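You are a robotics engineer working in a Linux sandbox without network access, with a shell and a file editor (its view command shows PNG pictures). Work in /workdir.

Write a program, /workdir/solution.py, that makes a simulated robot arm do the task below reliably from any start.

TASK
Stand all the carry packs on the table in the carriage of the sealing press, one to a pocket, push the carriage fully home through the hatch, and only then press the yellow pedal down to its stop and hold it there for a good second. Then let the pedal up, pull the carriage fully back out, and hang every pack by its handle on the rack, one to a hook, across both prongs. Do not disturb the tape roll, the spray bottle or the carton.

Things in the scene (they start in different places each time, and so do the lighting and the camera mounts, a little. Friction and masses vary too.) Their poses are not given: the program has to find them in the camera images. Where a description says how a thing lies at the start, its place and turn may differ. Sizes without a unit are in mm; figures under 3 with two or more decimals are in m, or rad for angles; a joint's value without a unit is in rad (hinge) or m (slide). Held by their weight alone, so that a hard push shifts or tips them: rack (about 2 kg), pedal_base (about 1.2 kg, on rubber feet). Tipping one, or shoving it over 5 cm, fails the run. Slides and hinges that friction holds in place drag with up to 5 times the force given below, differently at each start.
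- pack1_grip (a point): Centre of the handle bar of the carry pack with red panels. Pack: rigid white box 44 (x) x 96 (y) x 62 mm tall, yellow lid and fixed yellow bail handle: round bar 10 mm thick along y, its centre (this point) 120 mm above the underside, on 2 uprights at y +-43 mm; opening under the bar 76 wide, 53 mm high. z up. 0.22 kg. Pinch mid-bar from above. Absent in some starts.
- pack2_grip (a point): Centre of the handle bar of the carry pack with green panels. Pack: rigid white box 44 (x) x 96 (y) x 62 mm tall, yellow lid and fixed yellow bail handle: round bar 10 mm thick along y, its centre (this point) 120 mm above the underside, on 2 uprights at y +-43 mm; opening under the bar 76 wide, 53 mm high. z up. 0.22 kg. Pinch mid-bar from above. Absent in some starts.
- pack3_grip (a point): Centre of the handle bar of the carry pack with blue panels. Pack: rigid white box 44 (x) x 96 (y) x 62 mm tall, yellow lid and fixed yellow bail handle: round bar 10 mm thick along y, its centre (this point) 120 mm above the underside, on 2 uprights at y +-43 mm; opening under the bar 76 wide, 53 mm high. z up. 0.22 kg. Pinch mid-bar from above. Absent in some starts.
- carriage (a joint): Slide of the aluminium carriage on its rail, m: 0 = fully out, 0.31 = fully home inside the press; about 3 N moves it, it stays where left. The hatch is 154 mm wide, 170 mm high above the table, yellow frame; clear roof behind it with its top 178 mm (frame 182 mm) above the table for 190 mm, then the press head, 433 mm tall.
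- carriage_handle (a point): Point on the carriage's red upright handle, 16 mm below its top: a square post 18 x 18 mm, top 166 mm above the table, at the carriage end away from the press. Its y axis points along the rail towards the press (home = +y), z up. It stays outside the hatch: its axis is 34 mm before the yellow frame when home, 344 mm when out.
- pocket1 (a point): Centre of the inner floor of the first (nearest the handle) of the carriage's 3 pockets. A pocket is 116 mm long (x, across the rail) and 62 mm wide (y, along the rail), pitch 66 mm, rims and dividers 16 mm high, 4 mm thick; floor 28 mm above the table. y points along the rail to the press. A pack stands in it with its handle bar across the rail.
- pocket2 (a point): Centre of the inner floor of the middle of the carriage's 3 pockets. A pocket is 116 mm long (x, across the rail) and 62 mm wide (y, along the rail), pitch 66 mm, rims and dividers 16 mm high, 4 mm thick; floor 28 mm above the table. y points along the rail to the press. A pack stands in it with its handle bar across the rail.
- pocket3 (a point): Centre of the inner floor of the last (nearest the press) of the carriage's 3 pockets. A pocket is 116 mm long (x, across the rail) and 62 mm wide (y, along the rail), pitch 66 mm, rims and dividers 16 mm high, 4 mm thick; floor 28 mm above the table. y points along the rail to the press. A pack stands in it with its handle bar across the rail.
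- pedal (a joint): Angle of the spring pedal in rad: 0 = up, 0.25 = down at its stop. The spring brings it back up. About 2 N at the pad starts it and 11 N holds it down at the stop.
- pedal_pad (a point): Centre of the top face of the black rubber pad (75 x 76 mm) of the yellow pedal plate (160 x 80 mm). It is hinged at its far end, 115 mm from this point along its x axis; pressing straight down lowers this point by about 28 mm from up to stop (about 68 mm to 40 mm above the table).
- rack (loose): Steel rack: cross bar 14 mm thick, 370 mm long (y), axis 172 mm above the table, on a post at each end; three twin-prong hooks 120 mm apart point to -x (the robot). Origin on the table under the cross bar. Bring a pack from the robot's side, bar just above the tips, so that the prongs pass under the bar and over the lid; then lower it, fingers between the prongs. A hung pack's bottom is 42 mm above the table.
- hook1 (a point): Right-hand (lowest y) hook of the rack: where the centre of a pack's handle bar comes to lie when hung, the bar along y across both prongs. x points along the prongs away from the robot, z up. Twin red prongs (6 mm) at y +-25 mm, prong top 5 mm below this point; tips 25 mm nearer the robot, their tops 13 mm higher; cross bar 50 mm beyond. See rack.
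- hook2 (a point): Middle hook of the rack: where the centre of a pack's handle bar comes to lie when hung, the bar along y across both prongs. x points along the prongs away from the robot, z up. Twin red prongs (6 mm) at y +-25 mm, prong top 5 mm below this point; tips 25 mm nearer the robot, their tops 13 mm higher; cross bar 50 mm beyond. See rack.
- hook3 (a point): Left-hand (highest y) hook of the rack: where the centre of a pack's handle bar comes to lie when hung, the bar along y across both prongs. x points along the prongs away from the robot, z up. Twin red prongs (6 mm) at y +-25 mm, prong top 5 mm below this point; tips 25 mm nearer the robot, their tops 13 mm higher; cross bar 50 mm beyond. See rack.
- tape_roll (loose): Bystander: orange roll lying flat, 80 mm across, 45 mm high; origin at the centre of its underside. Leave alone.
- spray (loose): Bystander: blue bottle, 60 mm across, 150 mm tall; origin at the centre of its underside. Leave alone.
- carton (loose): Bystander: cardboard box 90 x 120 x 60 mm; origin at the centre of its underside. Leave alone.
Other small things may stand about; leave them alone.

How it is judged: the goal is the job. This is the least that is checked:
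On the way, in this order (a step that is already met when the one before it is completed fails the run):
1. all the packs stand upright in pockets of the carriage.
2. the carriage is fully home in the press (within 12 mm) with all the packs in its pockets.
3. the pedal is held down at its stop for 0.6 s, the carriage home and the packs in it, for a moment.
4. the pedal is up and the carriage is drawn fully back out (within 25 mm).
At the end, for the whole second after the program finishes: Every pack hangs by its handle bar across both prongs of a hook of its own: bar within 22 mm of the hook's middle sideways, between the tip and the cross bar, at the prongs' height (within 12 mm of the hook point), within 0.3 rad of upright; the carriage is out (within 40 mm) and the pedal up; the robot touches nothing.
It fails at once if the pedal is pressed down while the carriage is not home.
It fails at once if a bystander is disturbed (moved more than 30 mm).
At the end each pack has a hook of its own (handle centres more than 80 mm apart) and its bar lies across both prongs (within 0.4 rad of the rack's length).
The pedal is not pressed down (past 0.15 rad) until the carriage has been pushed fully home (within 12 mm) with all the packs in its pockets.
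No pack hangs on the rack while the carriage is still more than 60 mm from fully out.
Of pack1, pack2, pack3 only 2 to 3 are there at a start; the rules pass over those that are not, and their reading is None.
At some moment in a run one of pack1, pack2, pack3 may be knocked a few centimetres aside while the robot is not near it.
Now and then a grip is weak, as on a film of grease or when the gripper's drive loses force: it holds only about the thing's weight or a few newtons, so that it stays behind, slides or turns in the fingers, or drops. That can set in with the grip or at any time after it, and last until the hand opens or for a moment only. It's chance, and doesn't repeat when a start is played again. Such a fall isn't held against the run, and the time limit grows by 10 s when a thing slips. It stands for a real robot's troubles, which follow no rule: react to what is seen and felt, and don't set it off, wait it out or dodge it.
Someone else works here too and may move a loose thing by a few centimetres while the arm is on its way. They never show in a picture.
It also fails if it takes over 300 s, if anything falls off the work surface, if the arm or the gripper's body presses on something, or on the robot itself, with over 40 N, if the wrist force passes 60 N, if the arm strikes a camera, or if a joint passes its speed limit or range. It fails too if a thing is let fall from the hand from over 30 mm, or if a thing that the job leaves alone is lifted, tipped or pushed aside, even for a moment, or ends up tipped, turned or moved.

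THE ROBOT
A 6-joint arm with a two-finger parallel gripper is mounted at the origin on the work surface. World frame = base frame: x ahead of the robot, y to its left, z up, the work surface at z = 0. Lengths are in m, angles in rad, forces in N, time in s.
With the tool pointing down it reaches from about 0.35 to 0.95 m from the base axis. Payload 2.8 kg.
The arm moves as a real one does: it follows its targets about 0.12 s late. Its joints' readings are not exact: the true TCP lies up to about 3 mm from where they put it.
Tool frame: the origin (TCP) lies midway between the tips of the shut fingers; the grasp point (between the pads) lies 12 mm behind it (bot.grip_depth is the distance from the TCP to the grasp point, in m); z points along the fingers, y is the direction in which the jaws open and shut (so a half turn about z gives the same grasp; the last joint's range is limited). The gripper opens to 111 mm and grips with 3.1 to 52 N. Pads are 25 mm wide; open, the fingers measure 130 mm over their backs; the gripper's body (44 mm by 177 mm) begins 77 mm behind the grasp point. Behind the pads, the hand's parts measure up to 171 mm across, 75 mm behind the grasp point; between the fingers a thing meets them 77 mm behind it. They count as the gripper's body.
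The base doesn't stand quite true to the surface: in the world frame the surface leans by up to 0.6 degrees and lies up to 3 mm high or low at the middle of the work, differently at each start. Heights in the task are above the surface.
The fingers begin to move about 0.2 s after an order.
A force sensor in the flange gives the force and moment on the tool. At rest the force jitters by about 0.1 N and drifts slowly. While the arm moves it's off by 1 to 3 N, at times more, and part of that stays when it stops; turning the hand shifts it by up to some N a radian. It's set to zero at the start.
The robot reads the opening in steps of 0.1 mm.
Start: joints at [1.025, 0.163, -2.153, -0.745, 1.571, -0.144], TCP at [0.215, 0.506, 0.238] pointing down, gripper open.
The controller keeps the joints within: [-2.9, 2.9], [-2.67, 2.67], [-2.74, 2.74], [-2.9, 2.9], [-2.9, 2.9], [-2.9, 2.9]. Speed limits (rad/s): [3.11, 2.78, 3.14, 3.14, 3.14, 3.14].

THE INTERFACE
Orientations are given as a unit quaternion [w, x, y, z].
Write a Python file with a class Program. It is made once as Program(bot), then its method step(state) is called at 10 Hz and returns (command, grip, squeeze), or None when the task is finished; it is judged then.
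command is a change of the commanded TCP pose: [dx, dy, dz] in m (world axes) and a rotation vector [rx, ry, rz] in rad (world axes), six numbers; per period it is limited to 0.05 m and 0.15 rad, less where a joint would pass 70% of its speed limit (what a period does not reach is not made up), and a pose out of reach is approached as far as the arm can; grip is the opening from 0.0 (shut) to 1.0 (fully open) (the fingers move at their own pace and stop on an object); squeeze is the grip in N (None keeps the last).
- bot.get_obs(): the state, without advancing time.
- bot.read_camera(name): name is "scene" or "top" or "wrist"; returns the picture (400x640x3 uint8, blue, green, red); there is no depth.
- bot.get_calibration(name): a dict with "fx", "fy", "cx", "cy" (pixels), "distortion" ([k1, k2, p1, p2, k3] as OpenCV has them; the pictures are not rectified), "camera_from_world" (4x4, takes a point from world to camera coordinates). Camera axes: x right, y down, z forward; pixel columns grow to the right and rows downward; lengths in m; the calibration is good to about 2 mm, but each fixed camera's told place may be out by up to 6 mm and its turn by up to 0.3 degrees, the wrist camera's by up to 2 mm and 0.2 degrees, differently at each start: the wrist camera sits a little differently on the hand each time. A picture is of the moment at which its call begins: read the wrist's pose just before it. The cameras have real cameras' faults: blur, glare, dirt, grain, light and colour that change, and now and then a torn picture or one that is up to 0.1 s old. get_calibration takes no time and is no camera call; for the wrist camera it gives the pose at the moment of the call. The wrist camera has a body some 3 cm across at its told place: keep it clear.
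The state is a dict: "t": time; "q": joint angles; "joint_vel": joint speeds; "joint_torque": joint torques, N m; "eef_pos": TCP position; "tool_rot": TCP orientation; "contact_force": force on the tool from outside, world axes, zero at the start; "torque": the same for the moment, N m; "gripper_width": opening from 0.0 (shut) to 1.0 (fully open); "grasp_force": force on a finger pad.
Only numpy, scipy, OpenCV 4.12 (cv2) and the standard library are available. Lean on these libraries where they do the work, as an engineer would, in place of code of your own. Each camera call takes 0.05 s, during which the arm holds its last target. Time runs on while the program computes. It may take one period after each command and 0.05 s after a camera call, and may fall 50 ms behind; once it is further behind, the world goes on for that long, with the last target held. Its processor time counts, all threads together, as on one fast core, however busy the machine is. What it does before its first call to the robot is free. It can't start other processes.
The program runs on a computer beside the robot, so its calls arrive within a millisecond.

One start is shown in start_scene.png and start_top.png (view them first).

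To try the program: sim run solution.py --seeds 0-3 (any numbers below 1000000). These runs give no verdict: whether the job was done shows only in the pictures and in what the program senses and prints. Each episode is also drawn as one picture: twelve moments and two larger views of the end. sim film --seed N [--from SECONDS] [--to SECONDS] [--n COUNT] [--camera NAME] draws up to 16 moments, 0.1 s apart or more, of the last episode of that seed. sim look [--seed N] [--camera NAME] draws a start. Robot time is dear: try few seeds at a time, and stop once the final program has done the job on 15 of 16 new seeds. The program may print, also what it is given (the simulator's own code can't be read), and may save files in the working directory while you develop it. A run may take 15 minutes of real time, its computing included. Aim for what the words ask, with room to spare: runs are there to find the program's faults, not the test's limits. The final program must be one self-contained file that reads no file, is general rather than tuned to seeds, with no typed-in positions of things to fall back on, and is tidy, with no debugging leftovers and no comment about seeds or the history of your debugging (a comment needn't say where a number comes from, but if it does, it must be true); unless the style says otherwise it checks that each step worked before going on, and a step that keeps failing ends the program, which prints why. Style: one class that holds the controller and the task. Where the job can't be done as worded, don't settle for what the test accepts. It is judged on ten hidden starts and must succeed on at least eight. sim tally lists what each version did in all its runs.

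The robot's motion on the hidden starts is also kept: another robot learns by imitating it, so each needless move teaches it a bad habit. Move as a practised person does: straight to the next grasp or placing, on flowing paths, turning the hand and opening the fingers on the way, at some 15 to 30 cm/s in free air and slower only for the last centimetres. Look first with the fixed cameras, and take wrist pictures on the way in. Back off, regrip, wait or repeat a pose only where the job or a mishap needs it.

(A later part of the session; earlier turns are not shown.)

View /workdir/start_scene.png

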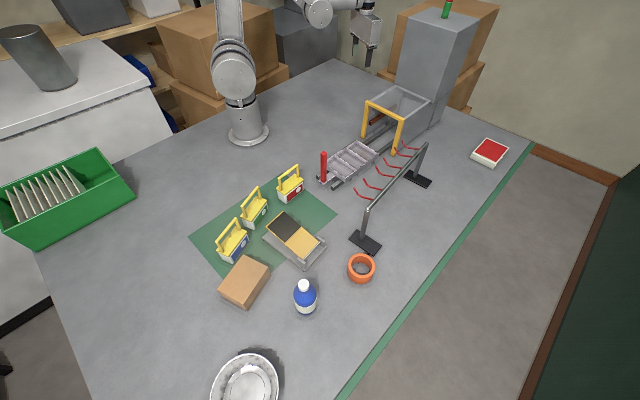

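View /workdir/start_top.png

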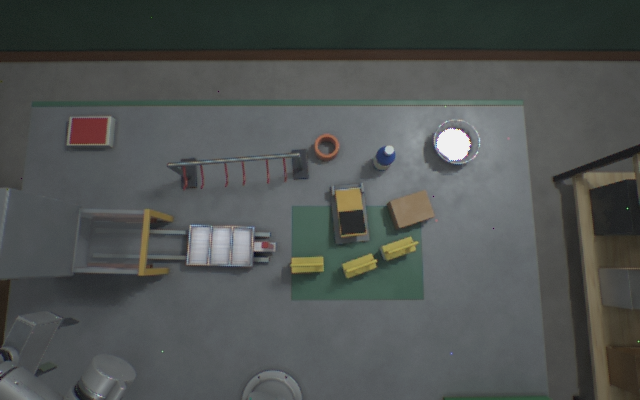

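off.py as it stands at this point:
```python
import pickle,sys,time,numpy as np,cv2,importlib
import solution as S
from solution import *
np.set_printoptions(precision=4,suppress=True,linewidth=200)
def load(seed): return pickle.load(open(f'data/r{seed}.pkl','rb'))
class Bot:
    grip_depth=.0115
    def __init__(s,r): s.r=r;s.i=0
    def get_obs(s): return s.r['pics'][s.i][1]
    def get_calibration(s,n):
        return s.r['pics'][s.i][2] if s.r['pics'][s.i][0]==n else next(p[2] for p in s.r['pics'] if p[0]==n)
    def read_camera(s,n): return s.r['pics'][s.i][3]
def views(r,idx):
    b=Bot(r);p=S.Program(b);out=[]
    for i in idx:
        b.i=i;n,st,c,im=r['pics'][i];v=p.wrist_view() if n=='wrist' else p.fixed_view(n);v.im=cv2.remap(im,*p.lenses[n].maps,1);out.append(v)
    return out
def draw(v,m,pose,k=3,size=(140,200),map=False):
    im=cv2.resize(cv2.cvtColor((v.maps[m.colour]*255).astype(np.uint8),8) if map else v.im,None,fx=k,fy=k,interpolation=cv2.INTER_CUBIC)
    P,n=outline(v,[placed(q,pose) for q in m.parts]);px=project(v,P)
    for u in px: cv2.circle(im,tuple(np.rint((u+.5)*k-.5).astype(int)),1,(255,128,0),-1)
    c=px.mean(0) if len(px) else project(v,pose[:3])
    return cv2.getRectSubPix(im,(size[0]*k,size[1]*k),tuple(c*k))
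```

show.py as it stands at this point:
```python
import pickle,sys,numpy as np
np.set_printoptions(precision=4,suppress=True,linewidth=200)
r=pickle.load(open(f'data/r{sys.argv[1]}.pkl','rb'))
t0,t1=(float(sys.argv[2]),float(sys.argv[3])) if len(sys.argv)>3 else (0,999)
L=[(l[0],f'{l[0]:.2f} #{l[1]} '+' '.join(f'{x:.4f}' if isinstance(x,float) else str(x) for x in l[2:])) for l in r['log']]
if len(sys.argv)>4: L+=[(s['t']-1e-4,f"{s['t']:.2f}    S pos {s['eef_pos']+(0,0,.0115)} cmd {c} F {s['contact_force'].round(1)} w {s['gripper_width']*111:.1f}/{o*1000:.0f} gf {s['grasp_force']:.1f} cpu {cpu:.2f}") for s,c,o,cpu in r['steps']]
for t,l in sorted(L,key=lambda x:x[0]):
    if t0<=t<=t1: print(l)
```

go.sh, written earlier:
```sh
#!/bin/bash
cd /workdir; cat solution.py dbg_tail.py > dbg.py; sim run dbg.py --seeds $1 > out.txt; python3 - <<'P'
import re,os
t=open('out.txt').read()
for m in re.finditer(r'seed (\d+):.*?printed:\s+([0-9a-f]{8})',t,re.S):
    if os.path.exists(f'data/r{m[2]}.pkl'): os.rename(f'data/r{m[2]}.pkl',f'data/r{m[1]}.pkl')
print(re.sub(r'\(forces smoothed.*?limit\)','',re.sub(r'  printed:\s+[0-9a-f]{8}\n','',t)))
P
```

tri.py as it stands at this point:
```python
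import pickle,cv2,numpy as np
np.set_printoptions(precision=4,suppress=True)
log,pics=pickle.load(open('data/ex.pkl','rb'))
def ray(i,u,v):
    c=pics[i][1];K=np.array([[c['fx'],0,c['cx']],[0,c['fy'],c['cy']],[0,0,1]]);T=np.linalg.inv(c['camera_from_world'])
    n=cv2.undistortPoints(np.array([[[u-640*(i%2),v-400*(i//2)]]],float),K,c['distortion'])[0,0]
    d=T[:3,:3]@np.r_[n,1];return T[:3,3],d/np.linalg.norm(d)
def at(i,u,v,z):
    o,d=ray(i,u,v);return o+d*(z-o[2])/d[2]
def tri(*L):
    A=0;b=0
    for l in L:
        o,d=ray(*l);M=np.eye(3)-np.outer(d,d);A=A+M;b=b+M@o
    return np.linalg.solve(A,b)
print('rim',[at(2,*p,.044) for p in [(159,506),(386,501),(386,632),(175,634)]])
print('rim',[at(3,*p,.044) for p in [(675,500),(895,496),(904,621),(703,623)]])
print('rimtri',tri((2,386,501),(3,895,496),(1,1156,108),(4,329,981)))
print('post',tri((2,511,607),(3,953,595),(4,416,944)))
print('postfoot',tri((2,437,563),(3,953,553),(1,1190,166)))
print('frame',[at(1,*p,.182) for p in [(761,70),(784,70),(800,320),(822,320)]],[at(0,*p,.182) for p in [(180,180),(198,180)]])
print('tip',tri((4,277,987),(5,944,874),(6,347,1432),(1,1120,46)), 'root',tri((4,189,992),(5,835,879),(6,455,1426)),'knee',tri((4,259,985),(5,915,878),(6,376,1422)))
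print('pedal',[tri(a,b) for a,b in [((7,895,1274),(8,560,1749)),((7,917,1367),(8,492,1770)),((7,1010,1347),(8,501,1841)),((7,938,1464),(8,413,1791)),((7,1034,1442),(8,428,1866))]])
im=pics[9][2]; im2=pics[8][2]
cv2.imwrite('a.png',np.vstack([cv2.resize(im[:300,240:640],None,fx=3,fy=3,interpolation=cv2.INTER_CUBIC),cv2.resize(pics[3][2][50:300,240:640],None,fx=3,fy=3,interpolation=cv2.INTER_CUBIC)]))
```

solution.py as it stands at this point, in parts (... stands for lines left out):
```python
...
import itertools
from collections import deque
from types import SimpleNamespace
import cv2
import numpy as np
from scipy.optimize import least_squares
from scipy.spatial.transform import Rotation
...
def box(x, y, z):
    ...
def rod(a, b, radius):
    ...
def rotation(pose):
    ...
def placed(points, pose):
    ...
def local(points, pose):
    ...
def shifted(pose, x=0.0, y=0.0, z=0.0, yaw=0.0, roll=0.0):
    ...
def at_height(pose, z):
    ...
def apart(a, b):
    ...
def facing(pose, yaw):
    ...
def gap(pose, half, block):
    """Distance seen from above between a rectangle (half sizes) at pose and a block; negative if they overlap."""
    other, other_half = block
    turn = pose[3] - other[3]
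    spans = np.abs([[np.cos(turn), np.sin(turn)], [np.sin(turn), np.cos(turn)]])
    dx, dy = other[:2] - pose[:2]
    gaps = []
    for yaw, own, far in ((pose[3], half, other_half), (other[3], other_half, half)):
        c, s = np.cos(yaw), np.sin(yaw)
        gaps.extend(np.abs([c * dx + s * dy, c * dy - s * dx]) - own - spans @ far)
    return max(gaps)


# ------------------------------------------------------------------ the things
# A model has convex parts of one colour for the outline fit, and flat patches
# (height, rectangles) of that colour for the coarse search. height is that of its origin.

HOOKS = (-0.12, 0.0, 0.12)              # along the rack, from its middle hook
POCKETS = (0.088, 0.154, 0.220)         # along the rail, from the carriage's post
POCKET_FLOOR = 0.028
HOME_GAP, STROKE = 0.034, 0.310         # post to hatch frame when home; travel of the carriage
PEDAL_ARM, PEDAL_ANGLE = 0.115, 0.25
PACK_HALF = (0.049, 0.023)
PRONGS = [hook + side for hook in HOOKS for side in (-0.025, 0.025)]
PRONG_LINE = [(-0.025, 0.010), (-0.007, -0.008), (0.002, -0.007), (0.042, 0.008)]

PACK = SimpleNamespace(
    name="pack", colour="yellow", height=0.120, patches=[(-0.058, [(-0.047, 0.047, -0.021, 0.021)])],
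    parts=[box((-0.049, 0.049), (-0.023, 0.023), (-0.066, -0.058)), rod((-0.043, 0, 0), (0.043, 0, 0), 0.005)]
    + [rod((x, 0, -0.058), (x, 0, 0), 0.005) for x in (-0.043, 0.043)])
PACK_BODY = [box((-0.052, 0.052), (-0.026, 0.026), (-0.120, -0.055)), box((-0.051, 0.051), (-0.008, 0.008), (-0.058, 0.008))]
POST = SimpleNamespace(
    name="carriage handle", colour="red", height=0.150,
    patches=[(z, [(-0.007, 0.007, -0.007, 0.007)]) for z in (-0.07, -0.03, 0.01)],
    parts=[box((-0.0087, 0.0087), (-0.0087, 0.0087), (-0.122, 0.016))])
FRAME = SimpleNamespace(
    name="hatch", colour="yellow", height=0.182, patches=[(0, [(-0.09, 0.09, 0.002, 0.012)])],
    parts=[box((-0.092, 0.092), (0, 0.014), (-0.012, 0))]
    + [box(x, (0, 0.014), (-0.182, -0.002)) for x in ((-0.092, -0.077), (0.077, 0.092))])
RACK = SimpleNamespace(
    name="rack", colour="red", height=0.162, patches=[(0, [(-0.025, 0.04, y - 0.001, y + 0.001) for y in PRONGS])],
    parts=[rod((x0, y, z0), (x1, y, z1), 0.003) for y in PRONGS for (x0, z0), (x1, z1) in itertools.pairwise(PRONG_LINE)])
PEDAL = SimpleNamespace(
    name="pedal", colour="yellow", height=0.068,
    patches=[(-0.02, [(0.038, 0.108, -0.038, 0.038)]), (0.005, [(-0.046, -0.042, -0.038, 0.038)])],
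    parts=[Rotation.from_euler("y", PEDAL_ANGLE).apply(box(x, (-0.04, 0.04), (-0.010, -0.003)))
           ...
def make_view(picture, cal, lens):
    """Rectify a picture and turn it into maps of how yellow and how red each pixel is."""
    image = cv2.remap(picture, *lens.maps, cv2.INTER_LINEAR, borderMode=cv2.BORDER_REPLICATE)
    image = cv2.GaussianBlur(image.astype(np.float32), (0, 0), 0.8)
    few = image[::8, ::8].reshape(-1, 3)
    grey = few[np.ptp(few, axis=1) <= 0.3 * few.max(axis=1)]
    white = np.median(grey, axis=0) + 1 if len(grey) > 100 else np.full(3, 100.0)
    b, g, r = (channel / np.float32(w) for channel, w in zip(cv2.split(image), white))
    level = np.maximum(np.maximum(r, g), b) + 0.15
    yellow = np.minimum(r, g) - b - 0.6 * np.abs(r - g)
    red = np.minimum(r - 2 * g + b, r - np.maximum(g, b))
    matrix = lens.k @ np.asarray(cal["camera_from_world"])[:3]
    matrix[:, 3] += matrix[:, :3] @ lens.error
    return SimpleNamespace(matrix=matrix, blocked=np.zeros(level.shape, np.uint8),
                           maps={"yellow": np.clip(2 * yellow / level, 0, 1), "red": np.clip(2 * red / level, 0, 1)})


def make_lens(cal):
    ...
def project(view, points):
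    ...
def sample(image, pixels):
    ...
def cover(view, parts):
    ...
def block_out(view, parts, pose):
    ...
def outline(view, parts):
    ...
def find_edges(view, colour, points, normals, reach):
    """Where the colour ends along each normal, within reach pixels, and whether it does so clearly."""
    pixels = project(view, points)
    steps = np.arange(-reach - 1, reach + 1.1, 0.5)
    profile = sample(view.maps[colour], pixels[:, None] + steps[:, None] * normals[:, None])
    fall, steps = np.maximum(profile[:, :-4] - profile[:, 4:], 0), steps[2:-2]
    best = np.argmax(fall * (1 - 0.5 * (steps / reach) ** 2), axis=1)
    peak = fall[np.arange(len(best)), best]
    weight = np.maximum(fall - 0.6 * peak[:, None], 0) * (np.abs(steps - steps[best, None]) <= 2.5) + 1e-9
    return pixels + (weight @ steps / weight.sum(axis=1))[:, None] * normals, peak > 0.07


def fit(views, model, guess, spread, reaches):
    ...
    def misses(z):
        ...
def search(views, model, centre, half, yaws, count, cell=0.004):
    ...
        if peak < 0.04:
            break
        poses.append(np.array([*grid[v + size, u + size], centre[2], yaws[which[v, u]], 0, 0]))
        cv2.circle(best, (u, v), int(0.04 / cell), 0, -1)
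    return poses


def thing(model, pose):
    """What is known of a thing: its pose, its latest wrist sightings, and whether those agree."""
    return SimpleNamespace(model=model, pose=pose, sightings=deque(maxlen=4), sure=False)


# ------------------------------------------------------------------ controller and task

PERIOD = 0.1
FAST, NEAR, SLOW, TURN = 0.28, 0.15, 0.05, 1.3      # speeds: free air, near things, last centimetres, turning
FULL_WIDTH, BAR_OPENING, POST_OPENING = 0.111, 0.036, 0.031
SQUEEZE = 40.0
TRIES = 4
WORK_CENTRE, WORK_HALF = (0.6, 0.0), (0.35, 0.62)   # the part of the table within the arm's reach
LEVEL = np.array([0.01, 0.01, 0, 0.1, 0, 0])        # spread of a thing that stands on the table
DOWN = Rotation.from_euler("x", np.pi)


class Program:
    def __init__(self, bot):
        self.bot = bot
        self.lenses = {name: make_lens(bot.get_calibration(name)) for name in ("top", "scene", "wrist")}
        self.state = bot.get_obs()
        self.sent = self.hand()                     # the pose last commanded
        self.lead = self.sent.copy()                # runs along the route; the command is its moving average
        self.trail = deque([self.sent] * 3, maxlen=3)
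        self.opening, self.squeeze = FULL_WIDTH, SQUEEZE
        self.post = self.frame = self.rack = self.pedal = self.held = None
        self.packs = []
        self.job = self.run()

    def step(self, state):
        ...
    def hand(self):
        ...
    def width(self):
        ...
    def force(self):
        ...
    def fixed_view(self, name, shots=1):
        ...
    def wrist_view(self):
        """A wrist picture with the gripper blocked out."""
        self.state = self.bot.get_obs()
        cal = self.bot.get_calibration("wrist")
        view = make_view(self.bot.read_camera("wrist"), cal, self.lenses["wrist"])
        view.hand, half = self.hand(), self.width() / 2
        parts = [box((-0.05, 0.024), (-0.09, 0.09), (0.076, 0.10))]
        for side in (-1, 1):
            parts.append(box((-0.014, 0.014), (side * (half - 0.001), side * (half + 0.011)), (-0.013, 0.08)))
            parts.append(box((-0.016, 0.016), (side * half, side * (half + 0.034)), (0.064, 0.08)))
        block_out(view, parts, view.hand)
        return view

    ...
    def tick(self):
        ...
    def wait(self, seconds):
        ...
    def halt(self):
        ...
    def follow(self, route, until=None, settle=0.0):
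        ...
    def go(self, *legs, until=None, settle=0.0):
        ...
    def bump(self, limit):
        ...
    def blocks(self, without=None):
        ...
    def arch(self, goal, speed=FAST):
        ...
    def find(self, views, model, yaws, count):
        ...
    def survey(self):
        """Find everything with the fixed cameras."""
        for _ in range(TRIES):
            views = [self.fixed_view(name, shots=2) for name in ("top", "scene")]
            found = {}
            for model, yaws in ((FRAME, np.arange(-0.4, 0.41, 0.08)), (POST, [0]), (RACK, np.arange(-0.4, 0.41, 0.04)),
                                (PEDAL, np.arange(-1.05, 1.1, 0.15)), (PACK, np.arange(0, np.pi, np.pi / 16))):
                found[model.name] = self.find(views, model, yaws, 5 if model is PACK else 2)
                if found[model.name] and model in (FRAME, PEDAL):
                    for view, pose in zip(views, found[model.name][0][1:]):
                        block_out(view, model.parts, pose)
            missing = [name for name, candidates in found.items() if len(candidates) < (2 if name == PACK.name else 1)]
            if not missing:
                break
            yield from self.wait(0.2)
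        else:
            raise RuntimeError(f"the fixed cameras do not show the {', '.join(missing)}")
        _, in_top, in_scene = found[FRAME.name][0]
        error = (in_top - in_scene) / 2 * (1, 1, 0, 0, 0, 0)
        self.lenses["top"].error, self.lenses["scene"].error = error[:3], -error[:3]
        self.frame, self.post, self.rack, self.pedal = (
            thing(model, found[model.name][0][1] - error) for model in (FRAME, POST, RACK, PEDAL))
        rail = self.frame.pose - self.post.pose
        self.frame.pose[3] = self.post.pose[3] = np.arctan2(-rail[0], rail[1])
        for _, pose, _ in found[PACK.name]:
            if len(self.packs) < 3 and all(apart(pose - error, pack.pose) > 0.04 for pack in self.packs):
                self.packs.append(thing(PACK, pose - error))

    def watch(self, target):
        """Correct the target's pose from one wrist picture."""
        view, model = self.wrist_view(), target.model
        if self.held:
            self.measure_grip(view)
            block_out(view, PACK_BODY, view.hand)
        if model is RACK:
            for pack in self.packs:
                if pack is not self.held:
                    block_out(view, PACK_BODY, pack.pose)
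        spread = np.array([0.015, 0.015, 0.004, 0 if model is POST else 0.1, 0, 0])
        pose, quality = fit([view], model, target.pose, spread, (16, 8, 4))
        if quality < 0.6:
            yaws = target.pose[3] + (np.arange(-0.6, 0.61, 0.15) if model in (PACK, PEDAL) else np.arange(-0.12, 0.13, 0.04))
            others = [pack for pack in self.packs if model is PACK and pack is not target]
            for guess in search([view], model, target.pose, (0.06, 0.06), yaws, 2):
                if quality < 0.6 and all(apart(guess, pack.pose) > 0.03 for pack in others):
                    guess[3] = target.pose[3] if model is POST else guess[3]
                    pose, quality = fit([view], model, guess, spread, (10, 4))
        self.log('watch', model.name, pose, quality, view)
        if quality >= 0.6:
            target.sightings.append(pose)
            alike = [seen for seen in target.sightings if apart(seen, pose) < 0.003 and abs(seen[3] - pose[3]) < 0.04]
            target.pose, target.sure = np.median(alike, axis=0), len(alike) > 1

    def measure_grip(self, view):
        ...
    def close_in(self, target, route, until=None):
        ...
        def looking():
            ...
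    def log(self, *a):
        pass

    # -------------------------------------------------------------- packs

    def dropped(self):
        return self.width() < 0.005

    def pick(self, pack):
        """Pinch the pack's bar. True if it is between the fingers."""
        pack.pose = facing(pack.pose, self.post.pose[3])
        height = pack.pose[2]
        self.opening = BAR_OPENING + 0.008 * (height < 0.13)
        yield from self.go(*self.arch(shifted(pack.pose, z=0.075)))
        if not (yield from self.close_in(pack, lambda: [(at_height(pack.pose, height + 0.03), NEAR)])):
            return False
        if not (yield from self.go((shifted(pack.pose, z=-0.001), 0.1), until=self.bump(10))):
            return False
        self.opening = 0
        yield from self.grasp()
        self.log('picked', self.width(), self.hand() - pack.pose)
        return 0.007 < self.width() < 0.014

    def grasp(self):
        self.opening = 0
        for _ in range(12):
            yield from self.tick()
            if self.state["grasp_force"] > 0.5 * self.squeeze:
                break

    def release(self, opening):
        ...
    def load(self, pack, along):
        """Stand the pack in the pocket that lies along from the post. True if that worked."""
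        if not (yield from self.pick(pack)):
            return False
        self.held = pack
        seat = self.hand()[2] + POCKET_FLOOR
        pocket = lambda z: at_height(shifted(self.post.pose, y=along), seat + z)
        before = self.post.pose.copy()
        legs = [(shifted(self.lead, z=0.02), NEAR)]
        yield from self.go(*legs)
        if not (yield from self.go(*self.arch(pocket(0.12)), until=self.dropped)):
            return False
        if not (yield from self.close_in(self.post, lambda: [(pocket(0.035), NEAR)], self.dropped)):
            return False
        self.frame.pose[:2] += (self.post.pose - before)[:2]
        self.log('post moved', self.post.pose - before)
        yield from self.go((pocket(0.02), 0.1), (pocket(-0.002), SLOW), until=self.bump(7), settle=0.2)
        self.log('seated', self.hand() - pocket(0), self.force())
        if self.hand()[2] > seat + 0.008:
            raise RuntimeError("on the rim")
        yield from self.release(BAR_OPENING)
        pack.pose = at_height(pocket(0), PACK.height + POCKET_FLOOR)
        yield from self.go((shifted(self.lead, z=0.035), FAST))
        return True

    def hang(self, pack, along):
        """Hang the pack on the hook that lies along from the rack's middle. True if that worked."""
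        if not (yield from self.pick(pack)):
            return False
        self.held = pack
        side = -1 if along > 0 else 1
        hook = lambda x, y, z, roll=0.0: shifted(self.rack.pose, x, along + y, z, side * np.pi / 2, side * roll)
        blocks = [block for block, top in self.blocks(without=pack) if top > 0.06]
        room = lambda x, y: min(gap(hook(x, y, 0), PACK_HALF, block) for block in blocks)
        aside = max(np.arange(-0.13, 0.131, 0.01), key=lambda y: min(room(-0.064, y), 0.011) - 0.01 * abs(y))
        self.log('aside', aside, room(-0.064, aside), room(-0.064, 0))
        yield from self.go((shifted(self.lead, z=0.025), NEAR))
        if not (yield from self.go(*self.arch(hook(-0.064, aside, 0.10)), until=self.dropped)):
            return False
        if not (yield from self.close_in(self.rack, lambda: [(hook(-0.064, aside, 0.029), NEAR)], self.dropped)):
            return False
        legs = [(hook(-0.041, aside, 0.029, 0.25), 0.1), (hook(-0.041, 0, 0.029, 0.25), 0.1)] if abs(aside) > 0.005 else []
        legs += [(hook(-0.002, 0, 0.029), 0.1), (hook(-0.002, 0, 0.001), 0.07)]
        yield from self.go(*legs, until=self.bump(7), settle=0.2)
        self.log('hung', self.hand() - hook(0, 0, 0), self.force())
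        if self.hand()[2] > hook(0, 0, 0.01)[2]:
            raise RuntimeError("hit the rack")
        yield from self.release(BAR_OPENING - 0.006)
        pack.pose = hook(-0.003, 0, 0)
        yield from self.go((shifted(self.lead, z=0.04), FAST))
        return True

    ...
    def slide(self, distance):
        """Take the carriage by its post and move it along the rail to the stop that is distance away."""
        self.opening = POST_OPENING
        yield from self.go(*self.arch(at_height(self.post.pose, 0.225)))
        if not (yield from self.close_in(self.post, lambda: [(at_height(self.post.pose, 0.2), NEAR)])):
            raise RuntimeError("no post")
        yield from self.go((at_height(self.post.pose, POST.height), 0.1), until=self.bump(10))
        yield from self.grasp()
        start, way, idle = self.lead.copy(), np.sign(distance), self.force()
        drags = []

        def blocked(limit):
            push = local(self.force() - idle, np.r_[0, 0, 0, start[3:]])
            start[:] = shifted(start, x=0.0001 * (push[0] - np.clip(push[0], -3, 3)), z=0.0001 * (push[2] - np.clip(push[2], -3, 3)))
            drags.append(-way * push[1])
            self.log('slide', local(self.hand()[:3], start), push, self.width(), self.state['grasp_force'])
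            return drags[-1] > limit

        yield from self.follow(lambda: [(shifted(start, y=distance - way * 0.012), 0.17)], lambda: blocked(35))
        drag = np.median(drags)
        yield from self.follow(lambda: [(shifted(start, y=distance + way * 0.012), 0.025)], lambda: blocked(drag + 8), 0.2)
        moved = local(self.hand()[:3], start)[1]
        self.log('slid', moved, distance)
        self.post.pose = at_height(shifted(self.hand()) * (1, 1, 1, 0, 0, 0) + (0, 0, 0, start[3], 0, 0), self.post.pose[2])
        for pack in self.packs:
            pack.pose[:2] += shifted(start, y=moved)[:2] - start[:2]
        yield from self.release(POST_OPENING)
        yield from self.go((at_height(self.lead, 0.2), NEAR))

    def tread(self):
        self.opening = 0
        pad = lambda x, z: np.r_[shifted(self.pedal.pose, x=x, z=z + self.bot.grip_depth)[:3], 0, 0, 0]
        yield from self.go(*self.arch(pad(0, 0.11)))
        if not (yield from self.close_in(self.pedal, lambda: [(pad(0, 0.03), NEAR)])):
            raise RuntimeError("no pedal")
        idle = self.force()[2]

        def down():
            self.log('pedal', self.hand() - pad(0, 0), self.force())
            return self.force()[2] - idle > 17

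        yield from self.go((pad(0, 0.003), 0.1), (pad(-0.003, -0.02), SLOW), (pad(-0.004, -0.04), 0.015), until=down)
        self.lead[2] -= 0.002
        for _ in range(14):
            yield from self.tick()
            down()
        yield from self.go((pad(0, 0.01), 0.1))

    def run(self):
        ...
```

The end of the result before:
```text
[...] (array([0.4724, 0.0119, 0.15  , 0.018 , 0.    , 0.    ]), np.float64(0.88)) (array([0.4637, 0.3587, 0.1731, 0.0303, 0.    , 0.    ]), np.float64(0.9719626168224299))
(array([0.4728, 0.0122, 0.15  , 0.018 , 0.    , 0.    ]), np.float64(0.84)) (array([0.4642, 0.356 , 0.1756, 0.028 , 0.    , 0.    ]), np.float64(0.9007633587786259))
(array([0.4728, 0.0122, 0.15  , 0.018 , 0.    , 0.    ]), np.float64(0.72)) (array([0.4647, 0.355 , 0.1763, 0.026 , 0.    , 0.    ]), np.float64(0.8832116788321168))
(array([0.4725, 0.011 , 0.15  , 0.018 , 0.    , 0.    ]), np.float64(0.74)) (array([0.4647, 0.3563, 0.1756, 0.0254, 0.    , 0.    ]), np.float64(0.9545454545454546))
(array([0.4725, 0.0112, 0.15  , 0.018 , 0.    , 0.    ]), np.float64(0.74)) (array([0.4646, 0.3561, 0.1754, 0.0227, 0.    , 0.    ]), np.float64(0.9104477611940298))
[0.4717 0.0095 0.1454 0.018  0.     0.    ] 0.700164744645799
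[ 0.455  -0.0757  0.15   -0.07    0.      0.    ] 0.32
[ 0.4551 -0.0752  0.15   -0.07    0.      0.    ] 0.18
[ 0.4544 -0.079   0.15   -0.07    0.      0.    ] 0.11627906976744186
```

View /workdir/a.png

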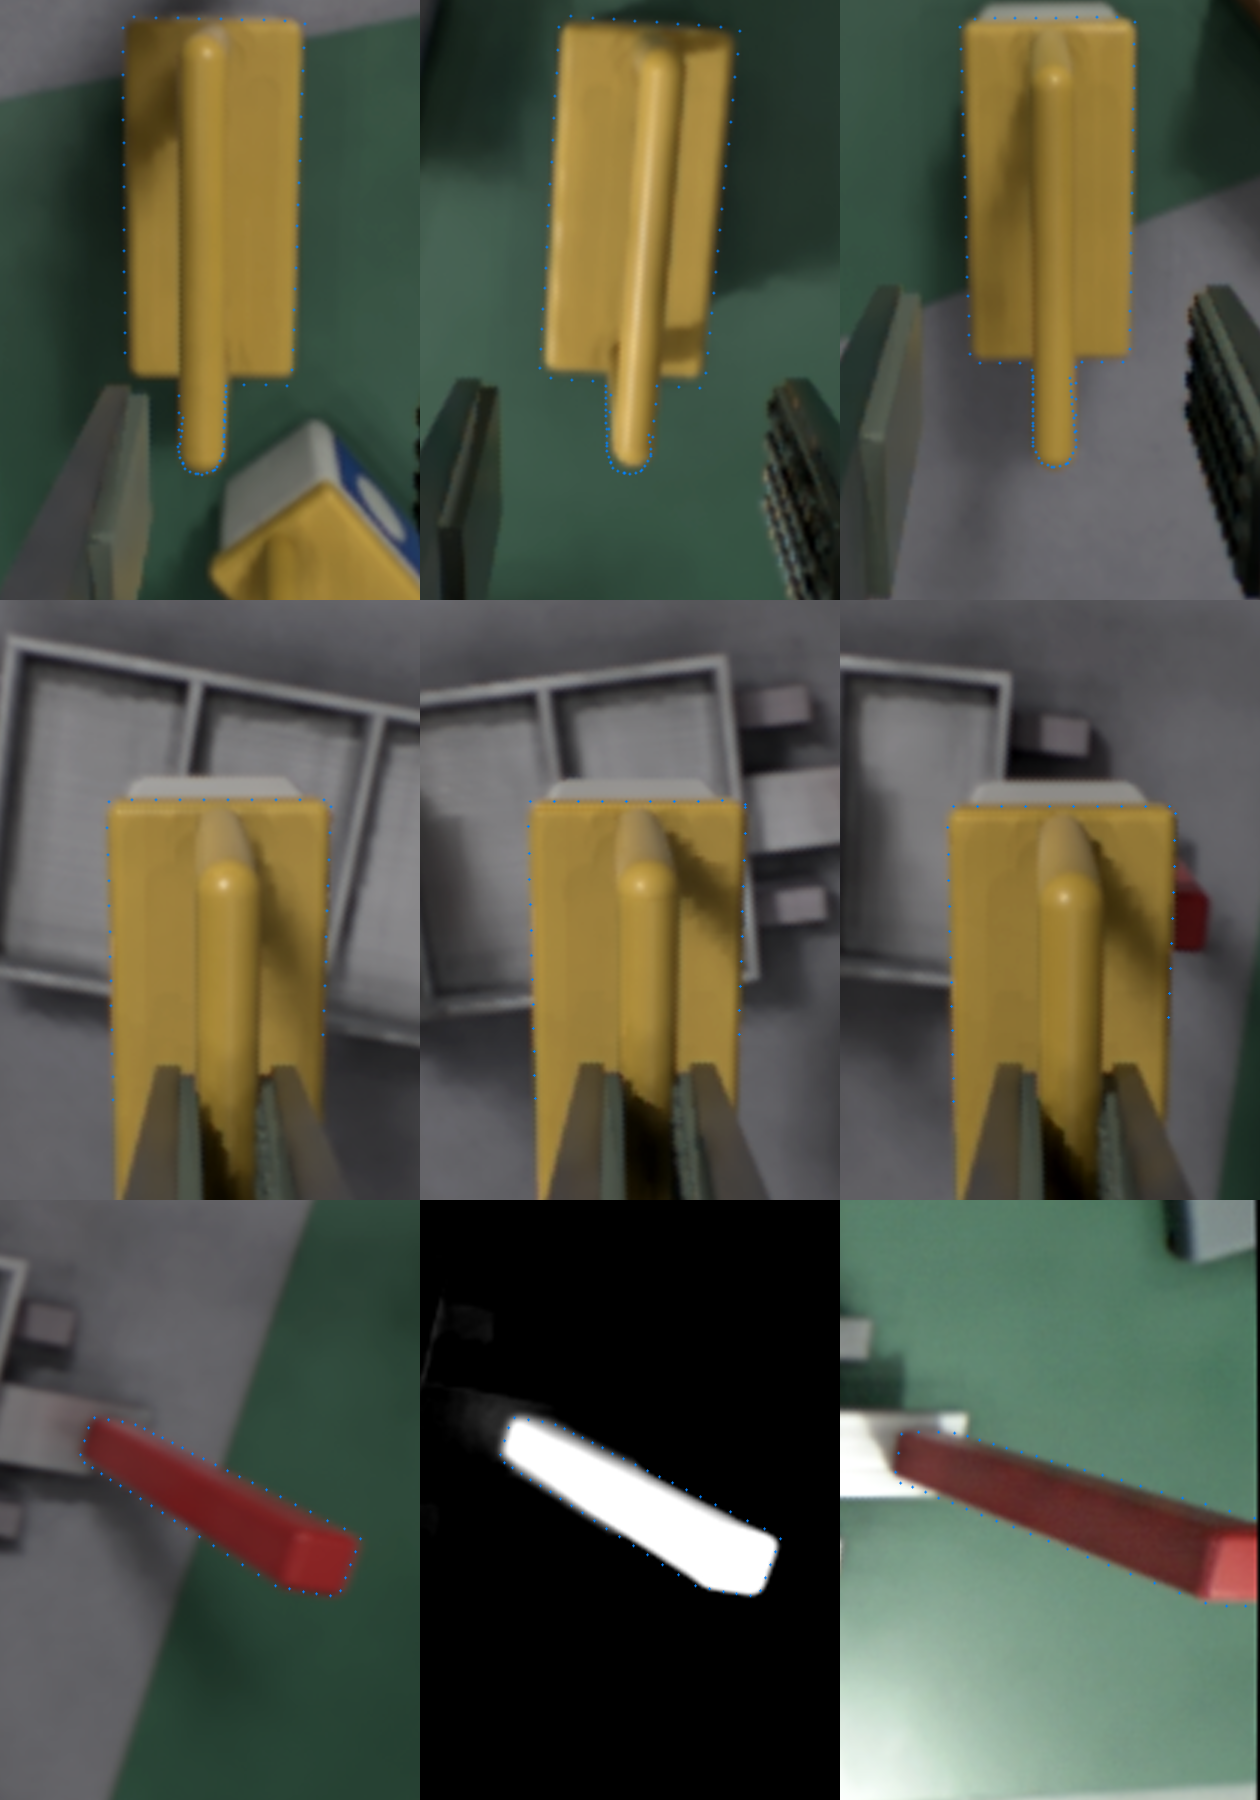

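```bash
cd /workdir; python3 - <<'E'
s=open('solution.py').read()
s=s.replace('''    return pixels + (weight @ steps / weight.sum(axis=1))[:, None] * normals, peak > 0.07
''','''    edges = pixels + (weight @ steps / weight.sum(axis=1))[:, None] * normals
    if view.close and reach <= 4:
        # Things are many pixels wide here: put the edge half way between the colours on its two sides.
        steps = np.arange(-3, 3.1, 0.5)
        colours = sample(view.image, edges[:, None] + steps[:, None] * normals[:, None])
        colours -= colours[:, -1:].copy()
        inside = np.sum(colours * colours[:, :1], axis=2) / (np.sum(colours[:, :1] ** 2, axis=2) + 1)
        edges += (np.trapezoid(np.clip(inside, 0, 1), steps) + steps[0])[:, None] * normals
    return edges, peak > 0.07
''')
s=s.replace("SimpleNamespace(matrix=matrix, blocked","SimpleNamespace(image=image, matrix=matrix, close=False, blocked")
s=s.replace("view.hand, half = self.hand(), self.width() / 2","view.close, view.hand, half = True, self.hand(), self.width() / 2")
open('solution.py','w').write(s)
E
cat > t4.py <<'E'
from off import *
NS=SimpleNamespace
r=load(3);r11=load(11)
log,pics=pickle.load(open('data/ex.pkl','rb'));ex={'pics':[('wrist',)+p for p in pics]+r['pics'][:4]}
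def pack(w,l,t,top,r):
    return NS(colour='yellow',parts=[box((-l,l),(-w,w),(top-t,top)),rod((-.043,0,0),(.043,0,0),r)]+[rod((x,0,top),(x,0,0),r) for x in(-.043,.043)])
def post(w,c,z0): return NS(colour='red',parts=[np.vstack([box((-w,w),(-c,c),(z0,.016-w+c)),box((-c,c),(-w,w),(z0,.016-w+c)),box((-c,c),(-c,c),(z0,.016))])])
def frame(w,t,i): return NS(colour='yellow',parts=[box((-w,w),(0,t),(-.012,0))]+[box(x,(0,t),(-.182,-.002)) for x in((-w,-i),(i,w))])
def rack(tx,tz,kx,kz,mx,mz,rx,rz):
    L=[(tx,tz),(kx,kz),(mx,mz),(rx,rz)]
    return NS(colour='red',parts=[rod((x0,y,z0),(x1,y,z1),.003) for y in PRONGS for (x0,z0),(x1,z1) in itertools.pairwise(L)])
def dims(f,d,sets,sp,fixed=()):
    d=np.array(d,float)
    def cost(d):
        m=f(*d);R=[];ps=[]
        for V,g in sets:
            p,q=fit(V,m,np.array(g),np.array(sp),(8,4,3));ps.append((p[:4],round(float(q),2)))
            for v in V:
                P,n=outline(v,[placed(a,p) for a in m.parts]);e,ok=find_edges(v,m.colour,P,n,4)
                R.append(np.where(ok,np.minimum(np.sum((project(v,P)-e)*n,1)**2,4),4))
        return np.concatenate(R).mean(),ps
    for st in(.001,.001,.0005,.0003):
        for i in range(len(d)):
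            if i not in fixed: d=min([d+np.eye(len(d))[i]*s for s in(0,-st,st)],key=lambda x:cost(x)[0])
    print(f.__name__,d,cost(d))
    for V,g in sets:
        for v in V: print('   ',*fit([v],f(*d),np.array(g),np.array(sp),(8,4,3)))
sp=[.01,.01,.005,.1,0,0]
dims(pack,(.022,.048,.008,-.058,.005),[(views(ex,[3,8,9]),(.446,-.23,.12,2.05,0,0)),(views(r,[4,5,7]),[0.4268,-0.0898,0.12,1.35,0,0]),(views(r,[13,14]),[0.4474,-0.2311,0.12,-1.1,0,0]),(views(r,[18,20]),[0.4166,-0.4376,0.12,1.1884,0,0]),(views(r11,[4,5]),[.4613,-.1817,.12,-1.387,0,0])],sp)
dims(post,(.009,.007,-.122),[(views(ex,[1,2,3,4]),(.472,.01,.15,.02,0,0)),(views(r,[4,8,10,12,15,17,23]),(.472,.01,.15,.02,0,0)),(views(r11,[6,8,10,12]),[.455,-.078,.15,-.07,0,0])],[.01,.01,.005,0,0,0])
dims(frame,(.092,.014,.077),[(views(ex,[0,1]),(.4655,.35,.182,.02,0,0)),(views(r,[8,10,12,17]),(.4655,.35,.182,.02,0,0)),(views(r11,[6,8,10,12]),[.4764,.255,.182,-.07,0,0])],sp)
dims(rack,(-.025,.01,-.007,-.008,.002,-.007,.042,.008),[(views(ex,[1,2,4,5,6]),(.597,.138,.162,.05,0,0))],sp,(0,))
E
OMP_NUM_THREADS=1 python3 t4.py
```

```text
pack [ 0.023   0.0487  0.0088 -0.06    0.005 ] (np.float64(0.4007911510158617), [(array([ 0.4459, -0.2303,  0.1181,  2.0584]), 0.98), (array([ 0.4271, -0.0899,  0.1177,  1.3563]), 0.96), (array([ 0.4468, -0.2308,  0.123 , -1.0882]), 0.93), (array([ 0.4164, -0.4389,  0.1153,  1.1896]), 0.98), (array([ 0.4612, -0.181 ,  0.1223, -1.3844]), 0.98)])
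    [ 0.4459 -0.2293  0.1188  2.0589  0.      0.    ] 0.9803921568627451
    [ 0.4462 -0.2319  0.1171  2.0614  0.      0.    ] 0.9361702127659575
    [ 0.4462 -0.2305  0.1184  2.056   0.      0.    ] 0.9622641509433962
    [ 0.4269 -0.0909  0.1153  1.3544  0.      0.    ] 1.0
    [ 0.4271 -0.09    0.1174  1.3563  0.      0.    ] 0.9787234042553191
    [ 0.4273 -0.0895  0.1192  1.3577  0.      0.    ] 0.9411764705882353
    [ 0.4468 -0.2307  0.124  -1.096   0.      0.    ] 0.9101123595505618
    [ 0.4469 -0.231   0.1231 -1.0822  0.      0.    ] 0.9204545454545454
    [ 0.4159 -0.4396  0.1134  1.1904  0.      0.    ] 1.0
    [ 0.4165 -0.4386  0.1159  1.1878  0.      0.    ] 1.0
    [ 0.4611 -0.181   0.1238 -1.3852  0.      0.    ] 0.9565217391304348
    [ 0.4612 -0.1808  0.1213 -1.383   0.      0.    ] 0.978494623655914
post [ 0.007   0.008  -0.1245] (np.float64(0.6203363651507835), [(array([0.4724, 0.0105, 0.1478, 0.02  ]), 0.92), (array([0.4718, 0.0096, 0.1459, 0.02  ]), 0.9), (array([ 0.4526, -0.0817,  0.1415, -0.07  ]), 0.93)])
    [0.4722 0.0101 0.1479 0.02   0.     0.    ] 1.0
    [0.4723 0.0103 0.1467 0.02   0.     0.    ] 1.0
    [0.4745 0.01   0.1558 0.02   0.     0.    ] 1.0
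    [0.4734 0.0103 0.1514 0.02   0.     0.    ] 0.94
    [0.473  0.0084 0.1455 0.02   0.     0.    ] 0.82
    [0.4715 0.0088 0.145  0.02   0.     0.    ] 1.0
    [0.4716 0.0089 0.1451 0.02   0.     0.    ] 1.0
    [0.4723 0.0101 0.1475 0.02   0.     0.    ] 1.0
    [0.4726 0.0119 0.1503 0.02   0.     0.    ] 1.0
    [0.4722 0.0107 0.1473 0.02   0.     0.    ] 1.0
    [0.4728 0.0114 0.1503 0.02   0.     0.    ] 1.0
    [ 0.4529 -0.0803  0.1415 -0.07    0.      0.    ] 0.96
    [ 0.4516 -0.0844  0.1384 -0.07    0.      0.    ] 0.98
    [ 0.4516 -0.0849  0.1396 -0.07    0.      0.    ] 1.0
    [ 0.4503 -0.0874  0.132  -0.07    0.      0.    ] 1.0
frame [0.0922 0.0135 0.0747] (np.float64(0.8140534643448775), [(array([0.4658, 0.3521, 0.1789, 0.0199]), 0.94), (array([0.4658, 0.352 , 0.1801, 0.0195]), 0.93), (array([ 0.4778,  0.2599,  0.1759, -0.0683]), 0.79)])
    [0.467  0.35   0.1836 0.0137 0.     0.    ] 0.945054945054945
    [0.4657 0.3523 0.1786 0.0219 0.     0.    ] 0.9172932330827067
    [0.4667 0.3514 0.1814 0.0261 0.     0.    ] 0.9276315789473685
    [0.4658 0.3523 0.179  0.0224 0.     0.    ] 0.9652777777777778
    [0.4655 0.3524 0.1791 0.017  0.     0.    ] 0.9776119402985075
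    [0.4655 0.3531 0.179  0.0215 0.     0.    ] 0.9779411764705882
    [ 0.4775  0.2621  0.173  -0.0606  0.      0.    ] 0.9541984732824428
    [ 0.4781  0.2601  0.1753 -0.0685  0.      0.    ] 0.9647887323943662
    [ 0.4782  0.2599  0.1757 -0.0722  0.      0.    ] 0.9785714285714285
    [ 0.4769  0.2571  0.1707 -0.0773  0.      0.    ] 0.9859154929577465
rack [-0.025   0.009  -0.0093 -0.0083  0.004  -0.0087  0.042   0.0075] (np.float64(0.5223291707064316), [(array([0.597 , 0.1383, 0.1632, 0.0493]), 0.96)])
    [0.5969 0.1383 0.1629 0.0491 0.     0.    ] 0.9923664122137404
    [0.597  0.1382 0.1632 0.0492 0.     0.    ] 0.9885714285714285
    [0.5975 0.1386 0.1623 0.0495 0.     0.    ] 0.9957627118644068
    [0.5973 0.1386 0.1628 0.0476 0.     0.    ] 0.9832775919732442
    [0.5975 0.1376 0.1627 0.0517 0.     0.    ] 0.9936908517350158
```

```bash
cd /workdir; python3 - <<'E'
import re
s=open('solution.py').read()
def rep(a,b):
    global s
    assert s.count(a)==1,(s.count(a),a)
    s=s.replace(a,b)
def between(a,b,new):
    global s
    i=s.index(a);j=s.index(b,i);s=s[:i]+new+s[j:]
rep("[(-0.025, 0.010), (-0.007, -0.008), (0.002, -0.007), (0.042, 0.008)]","[(-0.025, 0.010), (-0.009, -0.007), (0.004, -0.008), (0.042, 0.008)]")
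rep("box((-0.049, 0.049), (-0.023, 0.023), (-0.066, -0.058))","box((-0.0487, 0.0487), (-0.023, 0.023), (-0.068, -0.059))")
rep("box((-0.0087, 0.0087), (-0.0087, 0.0087), (-0.122, 0.016))","box((-0.008, 0.008), (-0.008, 0.008), (-0.124, 0.016))")
rep("((-0.092, -0.077), (0.077, 0.092))","((-0.092, -0.075), (0.075, 0.092))")
rep("SQUEEZE = 40.0","PACK_SQUEEZE, POST_SQUEEZE = 18.0, 40.0")
rep("FULL_WIDTH, SQUEEZE","FULL_WIDTH, PACK_SQUEEZE")
rep("0.28, 0.15, 0.05, 1.3","0.28, 0.15, 0.04, 1.3")
between("def thing(","# ------------------------------------------------------------------ controller",'''def thing(model, pose):
    """What is known of a thing: its pose, its expected height, and the wrist views that agree on it."""
    return SimpleNamespace(model=model, pose=pose, height=pose[2], sightings=[], sure=False)


''')
between("    def watch(","    def log(",'''    def sight(self, view, target):
        """Correct the target's pose from a wrist view."""
        model, turns = target.model, target.model is not POST
        spread = np.array([0.015, 0.015, 0, 0.1 * turns, 0, 0])
        pose, quality = fit([view], model, target.pose, spread + (0, 0, 0.001, 0, 0, 0), (16, 8, 4))
        if quality < 0.6 and model is not FRAME:
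            yaws = target.pose[3] + np.linspace(-1, 1, 7) * (0.45 if model in (PACK, PEDAL) else 0.12 * turns)
            for guess in search([view], model, target.pose, (0.06, 0.06), np.unique(yaws), 2):
                if quality < 0.6 and all(apart(guess, pack.pose) > 0.03 for pack in self.packs if pack is not target):
                    pose, quality = fit([view], model, guess, spread + (0, 0, 0.001, 0, 0, 0), (10, 4))
        self.log('watch', model.name, pose, quality)
        if quality < 0.6:
            return
        target.sightings = target.sightings[-5:] + [(view, pose)]
        views = [seen for seen, where in target.sightings if apart(where, pose) < 0.005 and abs(where[3] - pose[3]) < 0.04]
        if len(views) > 1:
            pose, _ = fit(views[:1] + views[1:][-2:], model, pose, spread + (0, 0, 0.002, 0, 0, 0), (4,))
            pose[2] = np.clip(pose[2], target.height - 0.009, target.height + 0.009)
            self.log('   joint', len(views), pose)
        if len(views) > 1 or not target.sure:
            target.pose = pose
        target.sure = len(views) > 1

    def watch(self, target):
        """Take a wrist picture and correct the target's pose, and the held pack's place in the hand, from it."""
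        view = self.wrist_view()
        if self.held:
            pose, quality = fit([view], PACK, view.hand, np.array([0.004, 0.002, 0.004, 0.02, 0.03, 0.05]), (10, 4))
            self.log('grip', local(placed(LID, pose), view.hand) - LID, pose[3:] - view.hand[3:], quality)
            if quality > 0.6:
                self.slips.append(local(placed(LID, pose), view.hand) - LID)
            block_out(view, PACK_BODY, pose)
        if target is self.rack:
            for pack in self.packs:
                if pack is not self.held:
                    block_out(view, PACK_BODY, pack.pose)
        self.sight(view, target)
        if target is self.post and self.held:
            self.sight(view, self.frame)
            self.align_rail()

    def align_rail(self):
        rail = self.frame.pose - self.post.pose
        self.frame.pose[3] = self.post.pose[3] = np.arctan2(-rail[0], rail[1])

    def holding(self, pose):
        """The hand's pose that puts the held pack at pose."""
        slip = np.median(self.slips[-3:], axis=0) if self.slips else np.zeros(3)
        return np.r_[placed(-slip, pose), pose[3:]]

    def close_in(self, target, goal, drop, sight_range, until=None):
        """Go to drop above goal() and come down to it, watching the target once within sight_range.

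        True on arrival with two wrist pictures that agree on where the target is."""
        target.sightings, target.sure = [], False
        first = goal()
        arch = self.arch(first + (0, 0, drop, 0, 0, 0))
        start, pause = self.lead.copy(), 0

        def route():
            last = goal()
            shares = [min(1, apart(start, pose) / max(apart(start, first), 1e-6)) for pose, _ in arch]
            return [(pose + share * (last - first), speed) for (pose, speed), share in zip(arch, shares)] + [(last, NEAR)]

        def looking():
            nonlocal pause
            pause -= 1
            hand = self.hand()
            if pause <= 0 and apart(hand, goal()) < sight_range and abs(hand[3] - first[3]) < 0.7:
                self.watch(target)
                pause = 2 if target.sure or apart(hand, goal()) > 0.03 else 1
            return until and until()

        if not (yield from self.follow(route, looking)):
            return False
        for _ in range(12):
            if target.sure:
                return True
            if not (yield from self.go((goal(), NEAR), until=looking)):
                break
        return False

''')
rep('''        rail = self.frame.pose - self.post.pose
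        self.frame.pose[3] = self.post.pose[3] = np.arctan2(-rail[0], rail[1])
        for _, pose''','''        self.align_rail()
        for _, pose''')
rep("PACK_HALF = (0.049, 0.023)","PACK_HALF = (0.049, 0.023)\nLID = np.array([0, 0, -0.06])           # from the centre of a pack's bar")
between("    def pick(","    def grasp(",'''    def pick(self, pack):
        """Pinch the pack's bar. True if it is between the fingers."""
        pack.pose = facing(pack.pose, self.post.pose[3])
        self.opening, self.squeeze = BAR_OPENING, PACK_SQUEEZE
        if not (yield from self.close_in(pack, lambda: at_height(pack.pose, pack.height + 0.032), 0.04, 0.1)):
            return False
        grip = at_height(pack.pose, (pack.pose[2] + pack.height) / 2 - 0.003)
        if not (yield from self.go((grip, 0.1), until=self.bump(10))):
            return False
        yield from self.grasp()
        self.log('picked', self.width(), self.hand() - pack.pose)
        self.slips = []
        return 0.007 < self.width() < 0.014

''')
between("        seat = self.hand()[2]","        self.log('seated'",'''        seat = self.hand()[2] + POCKET_FLOOR
        pocket = lambda z: at_height(self.holding(shifted(self.post.pose, y=along)), seat + z)
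        yield from self.go((shifted(self.lead, z=0.02), NEAR))
        if not (yield from self.close_in(self.post, lambda: pocket(0.04), 0.06, along - 0.04, self.dropped)):
            return False
        yield from self.go((pocket(0.022), 0.12), (pocket(0), SLOW), until=self.bump(6), settle=0.2)
''')
rep("pack.pose = at_height(pocket(0), PACK.height + POCKET_FLOOR)","pack.pose = at_height(shifted(self.post.pose, y=along), PACK.height + POCKET_FLOOR)\n        pack.height = pack.pose[2]")
between("        if not (yield from self.go(*self.arch(hook(","        legs = [(hook(-0.041",'''        hand = lambda *offset: self.holding(hook(*offset))
        if not (yield from self.close_in(self.rack, lambda: hand(-0.064, aside, 0.029), 0.05, 0.06, self.dropped)):
            return False
''')
between("        legs = [(hook(-0.041","        self.log('hung'",'''        legs = [(hand(-0.041, aside, 0.029, 0.25), 0.1), (hand(-0.041, 0, 0.029, 0.25), 0.1)] if abs(aside) > 0.005 else []
        legs += [(hand(-0.002, 0, 0.029), 0.1), (hand(-0.002, 0, 0.012), 0.1), (hand(-0.002, 0, 0.001), SLOW)]
        yield from self.go(*legs, until=self.bump(6), settle=0.2)
''')
rep('''        self.opening = POST_OPENING
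        yield from self.go(*self.arch(at_height(self.post.pose, 0.225)))
        if not (yield from self.close_in(self.post, lambda: [(at_height(self.post.pose, 0.2), NEAR)])):''','''        self.opening, self.squeeze = POST_OPENING, POST_SQUEEZE
        if not (yield from self.close_in(self.post, lambda: at_height(self.post.pose, 0.2), 0.015, 0.08)):''')
rep('''        yield from self.go(*self.arch(pad(0, 0.11)))
        if not (yield from self.close_in(self.pedal, lambda: [(pad(0, 0.03), NEAR)])):''','''        if not (yield from self.close_in(self.pedal, lambda: pad(0, 0.03), 0.06, 0.08)):''')
rep("        self.packs = []\n","        self.packs, self.slips = [], []\n")
open('solution.py','w').write(s)
E
./go.sh 3,11; python3 show.py 3
```

```text
seed 3: ran (7.05 s, 0.25 s of it while the program computed)
  peaks : {'wrist_N': 4.27, 'joint_speed': 0.42}; upsets: ['pack1 was moved 25 mm at 2.2 s']
    Stopped at 5.8 s: load failed
seed 11: stopped at 23.94 s: the force at the wrist passed 60 N (23.94 s, 0.21 s of it while the program computed)
  peaks : {'wrist_N': 87.5, 'joint_speed': 0.44}
seed 3 drawn, picture: /workdir/pics/film_29_3.png
seed 11 drawn, picture: /workdir/pics/film_29_11.png
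2 run

0.00 #3 survey [0.4684 0.3442 0.182  0.0187 0.     0.    ] [0.4747 0.0042 0.15   0.0187 0.     0.    ] [0.5995 0.1319 0.162  0.0514 0.     0.    ] [ 0.5751 -0.1915  0.068   0.2339  0.      0.    ] [ 0.4386 -0.1176  0.12    1.368   0.      0.    ] [ 0.445  -0.2368  0.12    2.082   0.      0.    ] [ 0.4159 -0.4413  0.12    1.1837  0.      0.    ]
2.75 #4 watch pack [ 0.4265 -0.0896  0.1197  1.3637  0.      0.    ] 0.9318
3.00 #5 watch pack [ 0.427  -0.0902  0.1172  1.3571  0.      0.    ] 1.0000
3.00 #5    joint 2 [ 0.4269 -0.0905  0.1164  1.358   0.      0.    ]
4.15 #5 picked 0.0095 [ 0.0005 -0.0003  0.0003 -0.     -0.0006 -0.0018]
```

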